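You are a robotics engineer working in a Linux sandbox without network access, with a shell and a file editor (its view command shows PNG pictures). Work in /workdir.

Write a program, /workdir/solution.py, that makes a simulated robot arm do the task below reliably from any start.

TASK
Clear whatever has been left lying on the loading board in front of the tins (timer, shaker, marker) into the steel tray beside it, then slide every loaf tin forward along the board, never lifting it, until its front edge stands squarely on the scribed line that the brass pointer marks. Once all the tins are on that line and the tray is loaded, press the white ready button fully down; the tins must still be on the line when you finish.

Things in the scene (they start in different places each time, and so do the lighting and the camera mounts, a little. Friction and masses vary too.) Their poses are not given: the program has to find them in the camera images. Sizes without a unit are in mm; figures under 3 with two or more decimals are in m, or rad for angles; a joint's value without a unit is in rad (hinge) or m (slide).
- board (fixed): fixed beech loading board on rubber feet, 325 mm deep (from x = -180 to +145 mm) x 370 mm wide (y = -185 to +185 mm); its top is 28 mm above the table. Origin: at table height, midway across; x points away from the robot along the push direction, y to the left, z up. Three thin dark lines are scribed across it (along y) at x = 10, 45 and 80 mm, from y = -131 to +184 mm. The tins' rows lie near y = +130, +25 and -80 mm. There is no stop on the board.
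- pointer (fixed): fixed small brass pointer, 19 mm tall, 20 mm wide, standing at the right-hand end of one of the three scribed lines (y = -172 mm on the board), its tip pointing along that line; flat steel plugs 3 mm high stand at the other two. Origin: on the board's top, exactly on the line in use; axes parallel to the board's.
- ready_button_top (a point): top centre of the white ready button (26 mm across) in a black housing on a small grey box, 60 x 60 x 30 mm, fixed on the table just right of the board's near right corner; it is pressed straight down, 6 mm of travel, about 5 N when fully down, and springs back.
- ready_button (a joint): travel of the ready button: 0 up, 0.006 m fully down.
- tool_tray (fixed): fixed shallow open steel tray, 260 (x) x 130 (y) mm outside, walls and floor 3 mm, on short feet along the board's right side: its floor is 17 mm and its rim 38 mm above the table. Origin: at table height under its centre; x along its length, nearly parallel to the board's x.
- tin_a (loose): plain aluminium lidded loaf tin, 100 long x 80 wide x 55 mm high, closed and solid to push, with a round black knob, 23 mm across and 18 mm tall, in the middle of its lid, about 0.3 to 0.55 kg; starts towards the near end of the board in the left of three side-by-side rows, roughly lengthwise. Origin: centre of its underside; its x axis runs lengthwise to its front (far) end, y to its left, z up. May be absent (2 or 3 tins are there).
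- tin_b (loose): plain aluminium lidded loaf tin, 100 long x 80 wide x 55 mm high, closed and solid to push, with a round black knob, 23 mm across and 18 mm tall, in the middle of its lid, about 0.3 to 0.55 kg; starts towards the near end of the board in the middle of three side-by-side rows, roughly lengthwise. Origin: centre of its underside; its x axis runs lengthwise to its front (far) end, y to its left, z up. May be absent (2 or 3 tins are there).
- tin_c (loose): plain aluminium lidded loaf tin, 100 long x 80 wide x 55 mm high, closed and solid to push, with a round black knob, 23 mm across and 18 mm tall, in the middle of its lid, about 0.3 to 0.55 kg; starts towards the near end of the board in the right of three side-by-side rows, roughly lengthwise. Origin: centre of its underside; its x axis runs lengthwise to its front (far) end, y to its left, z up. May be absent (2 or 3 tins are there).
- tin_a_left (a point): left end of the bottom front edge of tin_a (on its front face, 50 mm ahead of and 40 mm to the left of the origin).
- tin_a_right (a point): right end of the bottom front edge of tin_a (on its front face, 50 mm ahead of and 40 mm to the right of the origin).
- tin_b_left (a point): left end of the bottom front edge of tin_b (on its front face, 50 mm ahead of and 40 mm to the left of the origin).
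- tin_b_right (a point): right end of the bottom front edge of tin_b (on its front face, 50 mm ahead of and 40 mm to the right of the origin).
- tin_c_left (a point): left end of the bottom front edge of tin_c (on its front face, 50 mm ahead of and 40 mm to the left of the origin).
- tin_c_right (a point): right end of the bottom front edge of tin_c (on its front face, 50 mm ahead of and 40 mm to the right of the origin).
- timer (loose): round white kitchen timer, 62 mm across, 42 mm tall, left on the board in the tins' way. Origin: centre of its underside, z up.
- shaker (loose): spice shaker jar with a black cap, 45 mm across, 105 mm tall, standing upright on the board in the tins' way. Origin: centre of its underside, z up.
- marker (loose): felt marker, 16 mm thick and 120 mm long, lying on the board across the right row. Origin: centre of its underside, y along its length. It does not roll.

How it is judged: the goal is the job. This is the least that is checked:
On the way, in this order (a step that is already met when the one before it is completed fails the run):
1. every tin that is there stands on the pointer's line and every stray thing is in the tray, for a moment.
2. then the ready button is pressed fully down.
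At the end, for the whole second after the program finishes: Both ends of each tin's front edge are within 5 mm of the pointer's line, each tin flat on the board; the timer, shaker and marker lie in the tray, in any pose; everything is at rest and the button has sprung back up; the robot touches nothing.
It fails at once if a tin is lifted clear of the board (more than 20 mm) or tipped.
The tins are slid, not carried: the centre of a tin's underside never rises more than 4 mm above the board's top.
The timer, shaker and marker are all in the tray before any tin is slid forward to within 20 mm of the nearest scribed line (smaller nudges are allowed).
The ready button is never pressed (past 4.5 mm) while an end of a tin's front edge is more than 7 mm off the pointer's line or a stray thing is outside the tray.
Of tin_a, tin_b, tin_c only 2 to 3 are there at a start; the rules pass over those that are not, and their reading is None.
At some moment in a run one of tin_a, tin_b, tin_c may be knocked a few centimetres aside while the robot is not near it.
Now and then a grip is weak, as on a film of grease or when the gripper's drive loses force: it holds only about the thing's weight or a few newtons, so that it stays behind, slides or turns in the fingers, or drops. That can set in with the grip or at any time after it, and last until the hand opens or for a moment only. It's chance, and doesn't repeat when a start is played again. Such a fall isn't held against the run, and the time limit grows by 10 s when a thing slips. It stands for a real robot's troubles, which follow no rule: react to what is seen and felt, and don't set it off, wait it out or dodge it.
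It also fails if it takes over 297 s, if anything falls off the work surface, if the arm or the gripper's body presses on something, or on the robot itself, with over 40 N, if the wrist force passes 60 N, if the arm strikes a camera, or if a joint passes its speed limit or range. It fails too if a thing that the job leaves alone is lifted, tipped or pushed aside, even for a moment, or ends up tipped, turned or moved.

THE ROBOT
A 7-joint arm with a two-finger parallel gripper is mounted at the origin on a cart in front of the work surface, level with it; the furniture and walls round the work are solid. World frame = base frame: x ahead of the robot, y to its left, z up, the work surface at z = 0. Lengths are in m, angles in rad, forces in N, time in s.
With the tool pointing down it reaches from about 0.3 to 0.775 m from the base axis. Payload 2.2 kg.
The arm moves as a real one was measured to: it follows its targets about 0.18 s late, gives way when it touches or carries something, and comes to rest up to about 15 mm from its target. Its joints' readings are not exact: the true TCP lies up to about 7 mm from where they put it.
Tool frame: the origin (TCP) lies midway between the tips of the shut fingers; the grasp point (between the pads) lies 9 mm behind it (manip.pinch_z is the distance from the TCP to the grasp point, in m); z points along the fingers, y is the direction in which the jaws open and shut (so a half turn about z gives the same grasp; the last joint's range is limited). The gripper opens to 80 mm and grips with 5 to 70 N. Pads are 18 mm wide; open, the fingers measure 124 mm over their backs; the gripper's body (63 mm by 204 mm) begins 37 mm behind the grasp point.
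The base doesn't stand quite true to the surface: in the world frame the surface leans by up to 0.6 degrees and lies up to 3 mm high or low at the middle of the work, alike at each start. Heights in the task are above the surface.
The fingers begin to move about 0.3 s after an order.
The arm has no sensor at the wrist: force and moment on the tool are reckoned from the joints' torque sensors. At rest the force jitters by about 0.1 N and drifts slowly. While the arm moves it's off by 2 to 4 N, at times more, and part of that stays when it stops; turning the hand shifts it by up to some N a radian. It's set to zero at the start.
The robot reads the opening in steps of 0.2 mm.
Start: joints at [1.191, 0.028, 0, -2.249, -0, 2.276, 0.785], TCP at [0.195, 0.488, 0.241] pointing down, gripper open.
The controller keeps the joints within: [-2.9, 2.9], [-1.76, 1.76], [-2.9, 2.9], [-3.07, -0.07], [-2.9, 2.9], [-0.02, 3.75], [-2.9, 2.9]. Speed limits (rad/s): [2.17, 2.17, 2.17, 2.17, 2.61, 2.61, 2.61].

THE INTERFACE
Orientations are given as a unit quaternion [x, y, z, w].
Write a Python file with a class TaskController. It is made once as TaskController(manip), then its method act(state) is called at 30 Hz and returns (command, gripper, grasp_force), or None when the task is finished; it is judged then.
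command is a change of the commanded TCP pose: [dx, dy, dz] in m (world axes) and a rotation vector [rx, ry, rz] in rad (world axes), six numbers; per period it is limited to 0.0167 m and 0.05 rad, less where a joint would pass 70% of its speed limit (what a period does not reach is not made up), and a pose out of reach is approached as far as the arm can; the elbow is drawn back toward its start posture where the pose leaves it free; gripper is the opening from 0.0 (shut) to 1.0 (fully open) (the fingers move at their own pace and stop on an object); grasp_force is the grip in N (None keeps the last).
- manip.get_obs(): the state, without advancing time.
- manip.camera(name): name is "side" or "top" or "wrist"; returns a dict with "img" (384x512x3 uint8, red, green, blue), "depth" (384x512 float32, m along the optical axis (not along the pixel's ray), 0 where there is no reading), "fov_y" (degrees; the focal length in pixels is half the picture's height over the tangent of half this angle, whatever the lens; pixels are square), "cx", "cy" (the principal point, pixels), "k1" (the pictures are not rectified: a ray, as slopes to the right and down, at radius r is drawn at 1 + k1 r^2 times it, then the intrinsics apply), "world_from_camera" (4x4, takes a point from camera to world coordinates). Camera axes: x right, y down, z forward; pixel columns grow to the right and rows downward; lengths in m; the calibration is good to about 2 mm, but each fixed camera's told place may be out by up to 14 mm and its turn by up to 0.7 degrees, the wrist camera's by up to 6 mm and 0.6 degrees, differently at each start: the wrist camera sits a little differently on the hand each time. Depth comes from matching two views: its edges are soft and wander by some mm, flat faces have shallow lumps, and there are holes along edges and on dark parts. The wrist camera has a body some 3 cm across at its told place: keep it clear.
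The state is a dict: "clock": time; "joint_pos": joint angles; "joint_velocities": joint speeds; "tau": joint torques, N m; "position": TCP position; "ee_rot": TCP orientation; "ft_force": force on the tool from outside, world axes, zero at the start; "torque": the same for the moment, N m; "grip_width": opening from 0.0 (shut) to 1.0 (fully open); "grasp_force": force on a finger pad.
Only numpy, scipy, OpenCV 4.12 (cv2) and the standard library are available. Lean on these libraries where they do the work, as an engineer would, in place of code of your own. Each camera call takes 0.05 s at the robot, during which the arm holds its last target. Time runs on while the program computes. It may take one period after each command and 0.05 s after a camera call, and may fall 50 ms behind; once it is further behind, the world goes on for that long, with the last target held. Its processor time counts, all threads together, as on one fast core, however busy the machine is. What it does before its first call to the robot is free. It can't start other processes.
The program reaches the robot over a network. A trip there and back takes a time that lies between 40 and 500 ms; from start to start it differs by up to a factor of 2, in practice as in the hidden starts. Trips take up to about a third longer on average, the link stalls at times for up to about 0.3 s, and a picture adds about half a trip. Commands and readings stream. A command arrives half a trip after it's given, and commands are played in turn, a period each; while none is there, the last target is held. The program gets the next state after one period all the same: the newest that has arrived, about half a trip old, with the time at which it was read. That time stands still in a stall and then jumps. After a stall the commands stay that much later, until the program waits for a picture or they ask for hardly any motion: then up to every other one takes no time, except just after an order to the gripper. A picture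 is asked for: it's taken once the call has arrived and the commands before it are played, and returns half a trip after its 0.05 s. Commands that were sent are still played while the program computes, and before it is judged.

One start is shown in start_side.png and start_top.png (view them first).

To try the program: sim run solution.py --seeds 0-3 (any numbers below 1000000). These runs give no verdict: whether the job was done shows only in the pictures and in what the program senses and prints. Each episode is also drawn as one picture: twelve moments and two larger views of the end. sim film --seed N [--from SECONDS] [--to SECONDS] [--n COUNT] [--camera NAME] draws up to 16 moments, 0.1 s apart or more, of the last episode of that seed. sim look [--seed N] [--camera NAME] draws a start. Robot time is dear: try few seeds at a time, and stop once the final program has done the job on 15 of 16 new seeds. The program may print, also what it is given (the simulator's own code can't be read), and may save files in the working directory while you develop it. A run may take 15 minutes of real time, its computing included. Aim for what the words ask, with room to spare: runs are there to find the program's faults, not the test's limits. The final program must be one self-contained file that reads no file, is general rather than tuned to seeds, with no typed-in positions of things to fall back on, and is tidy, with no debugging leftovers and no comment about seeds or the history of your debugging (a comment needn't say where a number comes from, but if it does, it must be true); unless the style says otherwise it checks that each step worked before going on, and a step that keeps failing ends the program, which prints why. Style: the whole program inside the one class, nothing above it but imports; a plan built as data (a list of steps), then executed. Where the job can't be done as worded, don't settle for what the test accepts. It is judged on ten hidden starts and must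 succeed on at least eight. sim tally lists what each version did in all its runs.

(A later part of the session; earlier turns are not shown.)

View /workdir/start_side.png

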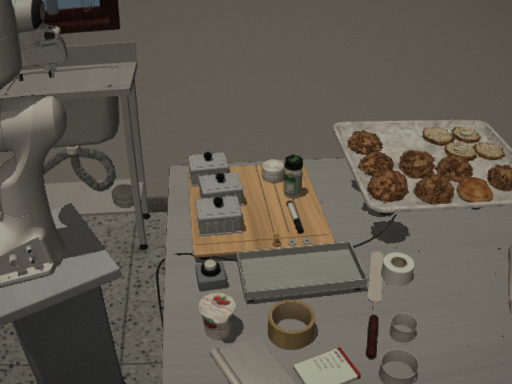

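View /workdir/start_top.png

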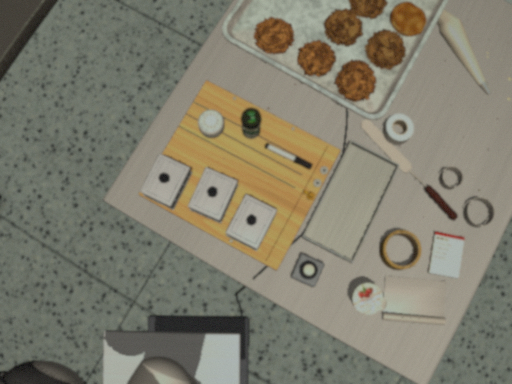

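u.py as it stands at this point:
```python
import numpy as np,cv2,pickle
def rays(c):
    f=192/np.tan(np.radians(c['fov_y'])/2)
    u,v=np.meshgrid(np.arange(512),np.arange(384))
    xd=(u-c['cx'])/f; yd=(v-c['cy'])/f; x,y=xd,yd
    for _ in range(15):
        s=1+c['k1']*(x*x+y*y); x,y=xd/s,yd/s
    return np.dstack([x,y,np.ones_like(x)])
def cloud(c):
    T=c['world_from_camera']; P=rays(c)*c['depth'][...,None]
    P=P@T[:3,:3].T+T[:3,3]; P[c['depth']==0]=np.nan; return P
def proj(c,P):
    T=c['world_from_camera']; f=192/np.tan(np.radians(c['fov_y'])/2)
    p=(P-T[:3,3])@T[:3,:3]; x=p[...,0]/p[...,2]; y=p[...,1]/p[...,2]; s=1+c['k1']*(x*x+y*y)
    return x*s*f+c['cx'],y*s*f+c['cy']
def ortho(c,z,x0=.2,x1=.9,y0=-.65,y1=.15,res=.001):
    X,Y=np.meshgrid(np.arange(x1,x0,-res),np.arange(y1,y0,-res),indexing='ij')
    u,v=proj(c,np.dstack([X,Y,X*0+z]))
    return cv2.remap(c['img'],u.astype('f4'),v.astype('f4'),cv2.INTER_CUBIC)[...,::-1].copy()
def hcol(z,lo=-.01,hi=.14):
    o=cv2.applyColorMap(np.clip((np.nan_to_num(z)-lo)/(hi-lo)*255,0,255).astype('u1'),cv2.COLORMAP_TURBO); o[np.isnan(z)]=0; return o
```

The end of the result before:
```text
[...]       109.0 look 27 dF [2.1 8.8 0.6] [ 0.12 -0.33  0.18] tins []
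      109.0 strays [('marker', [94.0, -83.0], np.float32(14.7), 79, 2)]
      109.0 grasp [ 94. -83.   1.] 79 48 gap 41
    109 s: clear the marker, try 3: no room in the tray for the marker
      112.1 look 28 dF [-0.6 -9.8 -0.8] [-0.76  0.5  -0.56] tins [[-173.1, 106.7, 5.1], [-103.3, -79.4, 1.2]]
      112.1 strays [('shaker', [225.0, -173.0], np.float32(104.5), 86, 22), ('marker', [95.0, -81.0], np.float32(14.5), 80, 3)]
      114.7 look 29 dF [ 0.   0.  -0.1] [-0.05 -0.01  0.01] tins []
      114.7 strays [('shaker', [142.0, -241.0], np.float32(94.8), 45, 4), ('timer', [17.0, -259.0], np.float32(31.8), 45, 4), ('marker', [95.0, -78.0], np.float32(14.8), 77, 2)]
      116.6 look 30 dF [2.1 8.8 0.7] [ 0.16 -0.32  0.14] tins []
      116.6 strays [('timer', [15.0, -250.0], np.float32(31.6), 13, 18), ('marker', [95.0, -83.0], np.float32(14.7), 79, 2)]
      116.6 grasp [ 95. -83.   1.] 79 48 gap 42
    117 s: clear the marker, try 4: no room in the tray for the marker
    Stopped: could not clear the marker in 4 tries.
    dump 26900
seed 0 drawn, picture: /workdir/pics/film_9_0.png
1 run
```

View /workdir/pics/film_9_0.png

```bash
cd /workdir; cat > show.py <<'E'
import sys
from u import *
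d=pickle.load(open(f'd/r{sys.argv[1]}.pkl','rb'))
if len(sys.argv)>2:
    o=[]
    for k in sys.argv[2:]:
        if k in('h','g'):
            z=d['heights' if k=='h' else 'ground'][::-1,::-1].astype(float); z[~np.isfinite(z)]=np.nan
            im=np.zeros((384,512,3),'u1'); im[:340,:370]=hcol(z,-.035,.11)
        else:
            im=d['shots'][int(k)]['img'][...,::-1].copy(); cv2.putText(im,f"{k} {d['shots'][int(k)]['t']:.0f}s",(5,20),0,.6,(0,255,255),2)
        o.append(im)
    while len(o)%3:o.append(o[0]*0)
    cv2.imwrite('m.png',np.vstack([np.hstack(o[i:i+3]) for i in range(0,len(o),3)]))
E
python3 show.py 26900 4 5 6 10 11 20 21 h g
cat > lg.py <<'E'
import sys
from u import *
d=pickle.load(open(f'd/r{sys.argv[1]}.pkl','rb'))
L=[l for l in d['log'] if float(sys.argv[2])<=l['clock']<=float(sys.argv[3])]
for l in L[::int(sys.argv[4])]:
    F=l['frame']; b=lambda p:((p-F[:3,3])@F[:3,:3]*1e3).round(1)
    print(round(l['clock'],2),b(l['target'][:3]),b(l['position']),(l['trim'][:3]@F[:3,:3]*1e3).round(1),l['ft_force'].round(1),round(l['grip_width']*80,1),round(l['grasp_force'],1))
E
python3 lg.py 26900 17.8 20 3; echo; python3 lg.py 26900 34.4 41 4
```

View /workdir/m.png

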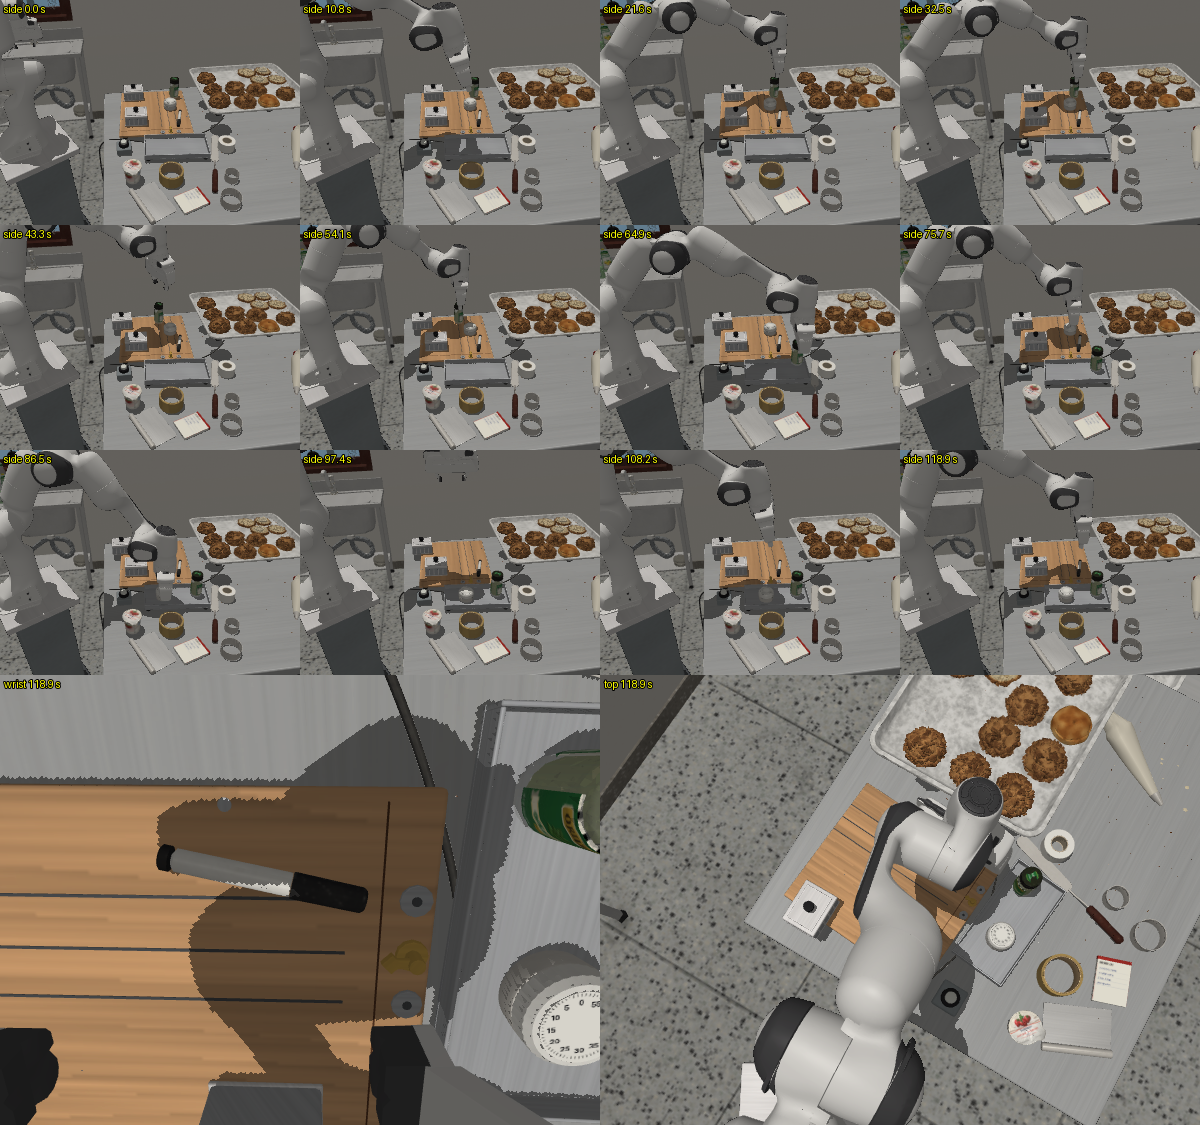

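```text
17.82 [ 96.  125.   75.7] [ 96.3 125.2  75.6] [ 7.2  2.3 -2.9] [  2.8 -11.9  -2.9] 77.1 0.0
17.93 [ 96.  125.   75.7] [ 96.3 125.2  75.6] [ 7.2  2.3 -2.9] [  3.1 -11.8  -3. ] 77.1 0.0
18.03 [ 96.  125.   75.7] [ 96.3 125.2  75.6] [ 7.2  2.3 -2.9] [  3.2 -11.9  -2.8] 77.1 0.0
18.13 [ 96.  125.   75.7] [ 96.3 125.2  75.6] [ 7.2  2.3 -2.9] [  3.3 -11.8  -2.8] 77.1 0.0
18.23 [ 96.  125.   75.7] [ 96.3 125.2  75.6] [ 7.2  2.3 -2.9] [  3.2 -12.   -3. ] 76.9 0.0
18.32 [ 96.  125.   75.7] [ 96.3 125.2  75.6] [ 7.2  2.3 -2.9] [  3.3 -12.1  -3. ] 71.5 0.0
18.38 [ 96.  125.   75.7] [ 96.3 125.2  75.6] [ 7.2  2.3 -2.9] [  3.2 -12.   -3. ] 66.2 0.0
18.54 [ 96.  125.   75.7] [ 96.3 125.2  75.6] [ 7.2  2.3 -2.9] [  3.4 -12.   -2.8] 50.0 0.0
18.64 [ 96.  125.   75.7] [ 96.4 125.3  75.7] [ 7.2  2.3 -2.9] [  3.1 -12.   -3.1] 43.9 30.0
18.72 [ 96.  125.   75.7] [ 96.4 125.3  75.7] [ 7.2  2.3 -2.9] [  3.1 -11.8  -3.1] 43.9 30.0
18.81 [ 96.  125.   77.3] [ 96.4 125.3  75.6] [ 7.2  2.3 -2.9] [  3.2 -11.9  -3. ] 44.1 12.9
18.93 [ 96.2 125.1  76.7] [ 96.4 125.3  75.6] [ 7.1  2.2 -2.8] [  3.4 -12.1  -3.1] 44.4 6.9
19.03 [ 96.4 125.2  75.8] [ 96.4 125.3  75.6] [ 7.1  2.2 -2.8] [  3.4 -12.2  -3.1] 44.4 6.9
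19.12 [ 96.4 125.3  75.7] [ 96.4 125.3  75.7] [ 7.1  2.2 -2.8] [  3.6 -12.2  -3.4] 44.4 6.9
19.19 [ 96.4 125.3  75.7] [ 96.4 125.3  75.7] [ 7.1  2.2 -2.8] [  3.5 -12.   -3.5] 44.4 6.9
19.34 [ 96.4 125.3  75.7] [ 96.4 125.3  75.7] [ 7.1  2.2 -2.8] [  3.5 -12.   -3.4] 44.4 6.9
19.43 [ 96.4 125.3  75.7] [ 96.4 125.3  75.7] [ 7.1  2.2 -2.8] [  3.5 -12.   -3.4] 44.4 6.9
19.52 [ 96.4 125.3  75.7] [ 96.4 125.3  75.7] [0. 0. 0.] [  3.6 -12.1  -3.4] 44.4 6.9
19.64 [ 96.4 125.3  75.7] [ 96.4 125.3  75.7] [0. 0. 0.] [  3.6 -11.9  -3.3] 44.4 6.9
19.74 [ 96.4 125.3  75.7] [ 96.4 125.3  75.7] [0. 0. 0.] [  3.5 -12.   -3.3] 44.4 6.9
19.84 [ 96.4 125.3  75.7] [ 96.5 125.4  75.7] [0. 0. 0.] [  3.5 -11.9  -3.8] 44.4 6.9
19.94 [ 96.4 125.3  75.7] [ 96.5 125.8  75.8] [0. 0. 0.] [  3.7 -11.6  -3.1] 44.4 6.9

34.54 [ 95.5 124.5  75.8] [ 96.3 125.3  77. ] [-0.3  1.  -3.4] [  5.  -10.6  -0.1] 77.1 0.0
34.69 [ 95.5 124.5  75.8] [ 96.3 125.2  76.7] [-0.3  1.  -3.4] [ 5.1 -9.7  1.4] 77.1 0.0
34.78 [ 95.5 124.5  75.8] [ 96.3 125.1  76.5] [-0.3  1.  -3.4] [  5.5 -10.3   0.8] 77.1 0.0
34.96 [ 95.5 124.5  75.8] [ 96.4 125.1  76.3] [-0.3  1.  -3.4] [  5.6 -10.5   0.6] 77.1 0.0
35.09 [ 95.5 124.5  75.8] [ 96.4 125.1  76.3] [-0.3  1.  -3.4] [  5.8 -10.4   0.4] 68.6 0.0
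35.23 [ 95.5 124.5  75.8] [ 96.3 125.1  76.3] [-0.3  1.  -3.4] [  5.6 -10.4   0.3] 55.5 0.0
35.36 [ 95.5 124.5  75.8] [ 96.3 125.2  76.3] [-0.3  1.  -3.4] [  5.8 -10.7   0.8] 43.9 30.0
35.47 [ 95.5 124.5  75.8] [ 96.4 125.2  76.3] [-0.3  1.  -3.4] [  5.6 -11.    0.5] 43.9 30.0
35.62 [ 95.5 124.5  78.5] [ 96.4 125.2  76.3] [-0.5  0.9 -3.5] [  5.6 -11.1   0.5] 43.9 30.0
35.74 [ 95.5 124.5  85.4] [ 96.4 125.2  76.3] [-0.7  0.7 -3.4] [  5.5 -11.1   0.5] 43.9 30.0
35.88 [ 95.5 124.5  93.2] [ 96.4 125.2  76.3] [-0.9  0.6 -3.4] [  5.1 -11.3   0.9] 43.9 30.0
36.02 [ 95.5 124.5  98.3] [ 96.4 125.2  76.4] [-1.   0.5 -3.4] [  5.3 -11.3   0.1] 43.9 30.0
36.16 [ 95.5 124.5  99. ] [ 97.  125.4  78.4] [-1.1  0.4 -3.4] [  6.5 -10.5  -1.6] 43.9 30.0
36.27 [ 95.5 124.5  99. ] [ 98.5 126.   83.4] [-1.1  0.4 -3.4] [ 5.4 -9.2 -3.7] 43.9 30.0
36.42 [ 95.5 124.5  99. ] [ 99.7 126.5  89.8] [-1.1  0.4 -3.4] [  3.2 -10.5  -3.3] 43.9 30.0
36.83 [ 91.1 124.5  99. ] [ 99.8 126.4  91.7] [-2.  -0.  -3.4] [ 4.1 -9.8 -2.1] 43.9 30.0
36.97 [ 78.7 124.5  99. ] [ 99.8 126.4  91.7] [-2.8 -0.4 -3.5] [ 4.2 -9.9 -2.4] 43.9 30.0
37.1 [ 60.5 124.5  99. ] [ 98.9 126.6  91.3] [-3.4 -0.7 -3.5] [  5.1 -10.7  -1.1] 43.9 30.0
37.23 [ 40.  124.5  99. ] [ 92.5 126.8  89.6] [-3.4 -1.1 -3.5] [  6.2 -12.9  -1.3] 43.9 30.0
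37.33 [ 21.  124.5  99. ] [ 84.9 127.3  88.9] [-2.7 -1.7 -2.7] [  6.4 -12.6  -2.9] 43.9 30.0
37.5 [  6.8 124.5  99. ] [ 67.8 128.8  88.6] [-2.7 -2.4 -1.1] [  6.5 -11.7  -2.7] 43.9 30.0
37.61 [  0.3 124.5  99. ] [ 53.3 129.4  88.5] [-2.8 -3.3  0.5] [  5.8 -12.7  -3.3] 43.9 30.0
37.76 [ -0.  123.8  99. ] [ 32.8 129.2  89.4] [-2.7 -4.3  2.1] [  5.1 -12.4  -1.1] 43.9 30.0
37.89 [  0.  121.8  99. ] [ 17.6 127.9  91.6] [-2.7 -5.1  3.7] [  4.9 -11.1  -1.5] 44.4 7.6
38.03 [  0.8 122.1  97.9] [  7.9 125.4  94.5] [-2.9 -5.5  4.8] [ 4.3 -8.8 -1.6] 43.9 30.0
38.15 [  2.6 122.7  95.6] [  5.  122.7  96.6] [-3.  -5.4  5.3] [  6.5 -12.6  -2.8] 43.9 30.0
38.29 [  5.1 123.6  92.3] [  4.1 119.5  98.2] [-3.5 -5.   5. ] [  7.5 -11.   -2.8] 43.9 30.0
38.42 [  8.  124.6  88.4] [  4.4 118.3  98.5] [-4.1 -4.3  4.8] [  7.8 -10.8  -1.6] 43.9 30.0
38.56 [ 11.1 125.6  84.4] [  4.6 118.1  98. ] [-4.7 -3.5  4.5] [  7.1 -10.2  -2.3] 43.9 30.0
38.69 [ 13.8 126.6  80.7] [  4.8 118.2  97.6] [-5.3 -2.6  4.3] [ 6.  -9.4 -2.4] 43.9 30.0
38.81 [ 16.  127.3  77.9] [  5.1 118.5  95.9] [-5.8 -1.8  4.2] [  5.9 -11.3  -2.3] 43.9 30.0
38.95 [ 17.3 127.8  76.2] [  5.2 118.9  91.5] [-5.8 -1.3  4.3] [ 6.9 -8.6 -1.6] 43.9 30.0
39.1 [ 17.6 127.9  75.8] [  4.8 119.5  86.2] [-5.7 -0.6  4.6] [ 3.7 -6.5 -0.4] 43.9 30.0
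39.22 [ 17.6 127.9  75.8] [  4.5 120.   83.4] [-5.7 -0.6  4.6] [ 4.  -9.5 -1.8] 43.9 30.0
39.34 [ 17.6 127.9  75.8] [  4.9 120.6  83. ] [-5.7 -0.6  4.6] [ 4.3 -9.8 -1.6] 43.9 30.0
39.47 [ 17.6 127.9  75.8] [  5.4 121.2  82.9] [-5.7 -0.6  4.6] [  4.4 -10.8  -0.4] 43.9 30.0
39.61 [ 17.6 127.9  75.8] [  5.8 121.7  82.9] [-4.2  0.   3.2] [ 4.6 -9.4 -0.1] 43.9 30.0
39.73 [ 17.6 127.9  75.8] [  6.  121.8  82.9] [-2.8  0.7  1.7] [ 4.5 -9.6  0.2] 43.9 30.0
39.89 [ 17.6 127.9  75.8] [  6.4 122.   82.9] [-1.3  1.3  0.3] [ 4.3 -8.9  0.6] 43.9 30.0
40.02 [ 17.6 127.9  75.8] [  7.6 122.6  82.8] [ 0.2  2.  -1.1] [ 5.1 -9.6  0.1] 43.9 30.0
40.16 [ 17.6 127.9  75.8] [  9.4 123.5  82.8] [ 1.7  2.7 -2.5] [ 3.7 -9.8  0.4] 43.9 30.0
40.29 [ 17.6 127.9  75.8] [ 11.2 124.4  82.8] [ 3.   3.4 -3.9] [  3.3 -10.4   2.7] 43.9 30.0
40.42 [ 17.6 127.9  75.8] [ 13.1 125.3  82.7] [ 4.1  4.  -5.3] [ 2.6 -9.2  3.4] 43.9 30.0
40.56 [ 17.6 127.9  75.8] [ 15.  126.3  82.7] [ 4.7  4.4 -6.7] [ 3.4 -8.7  4.5] 43.9 30.0
40.69 [ 16.  126.8  82.7] [ 16.7 127.1  82.7] [0. 0. 0.] [ 3.3 -8.3  6.3] 43.9 30.0
40.83 [ 16.  126.8  82.7] [ 17.9 127.8  82.6] [0. 0. 0.] [ 2.3 -8.4  5.2] 43.9 30.0
40.96 [ 16.  126.8  82.7] [ 18.1 127.9  82.7] [0. 0. 0.] [ 2.4 -8.2  2.5] 43.9 30.0
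```

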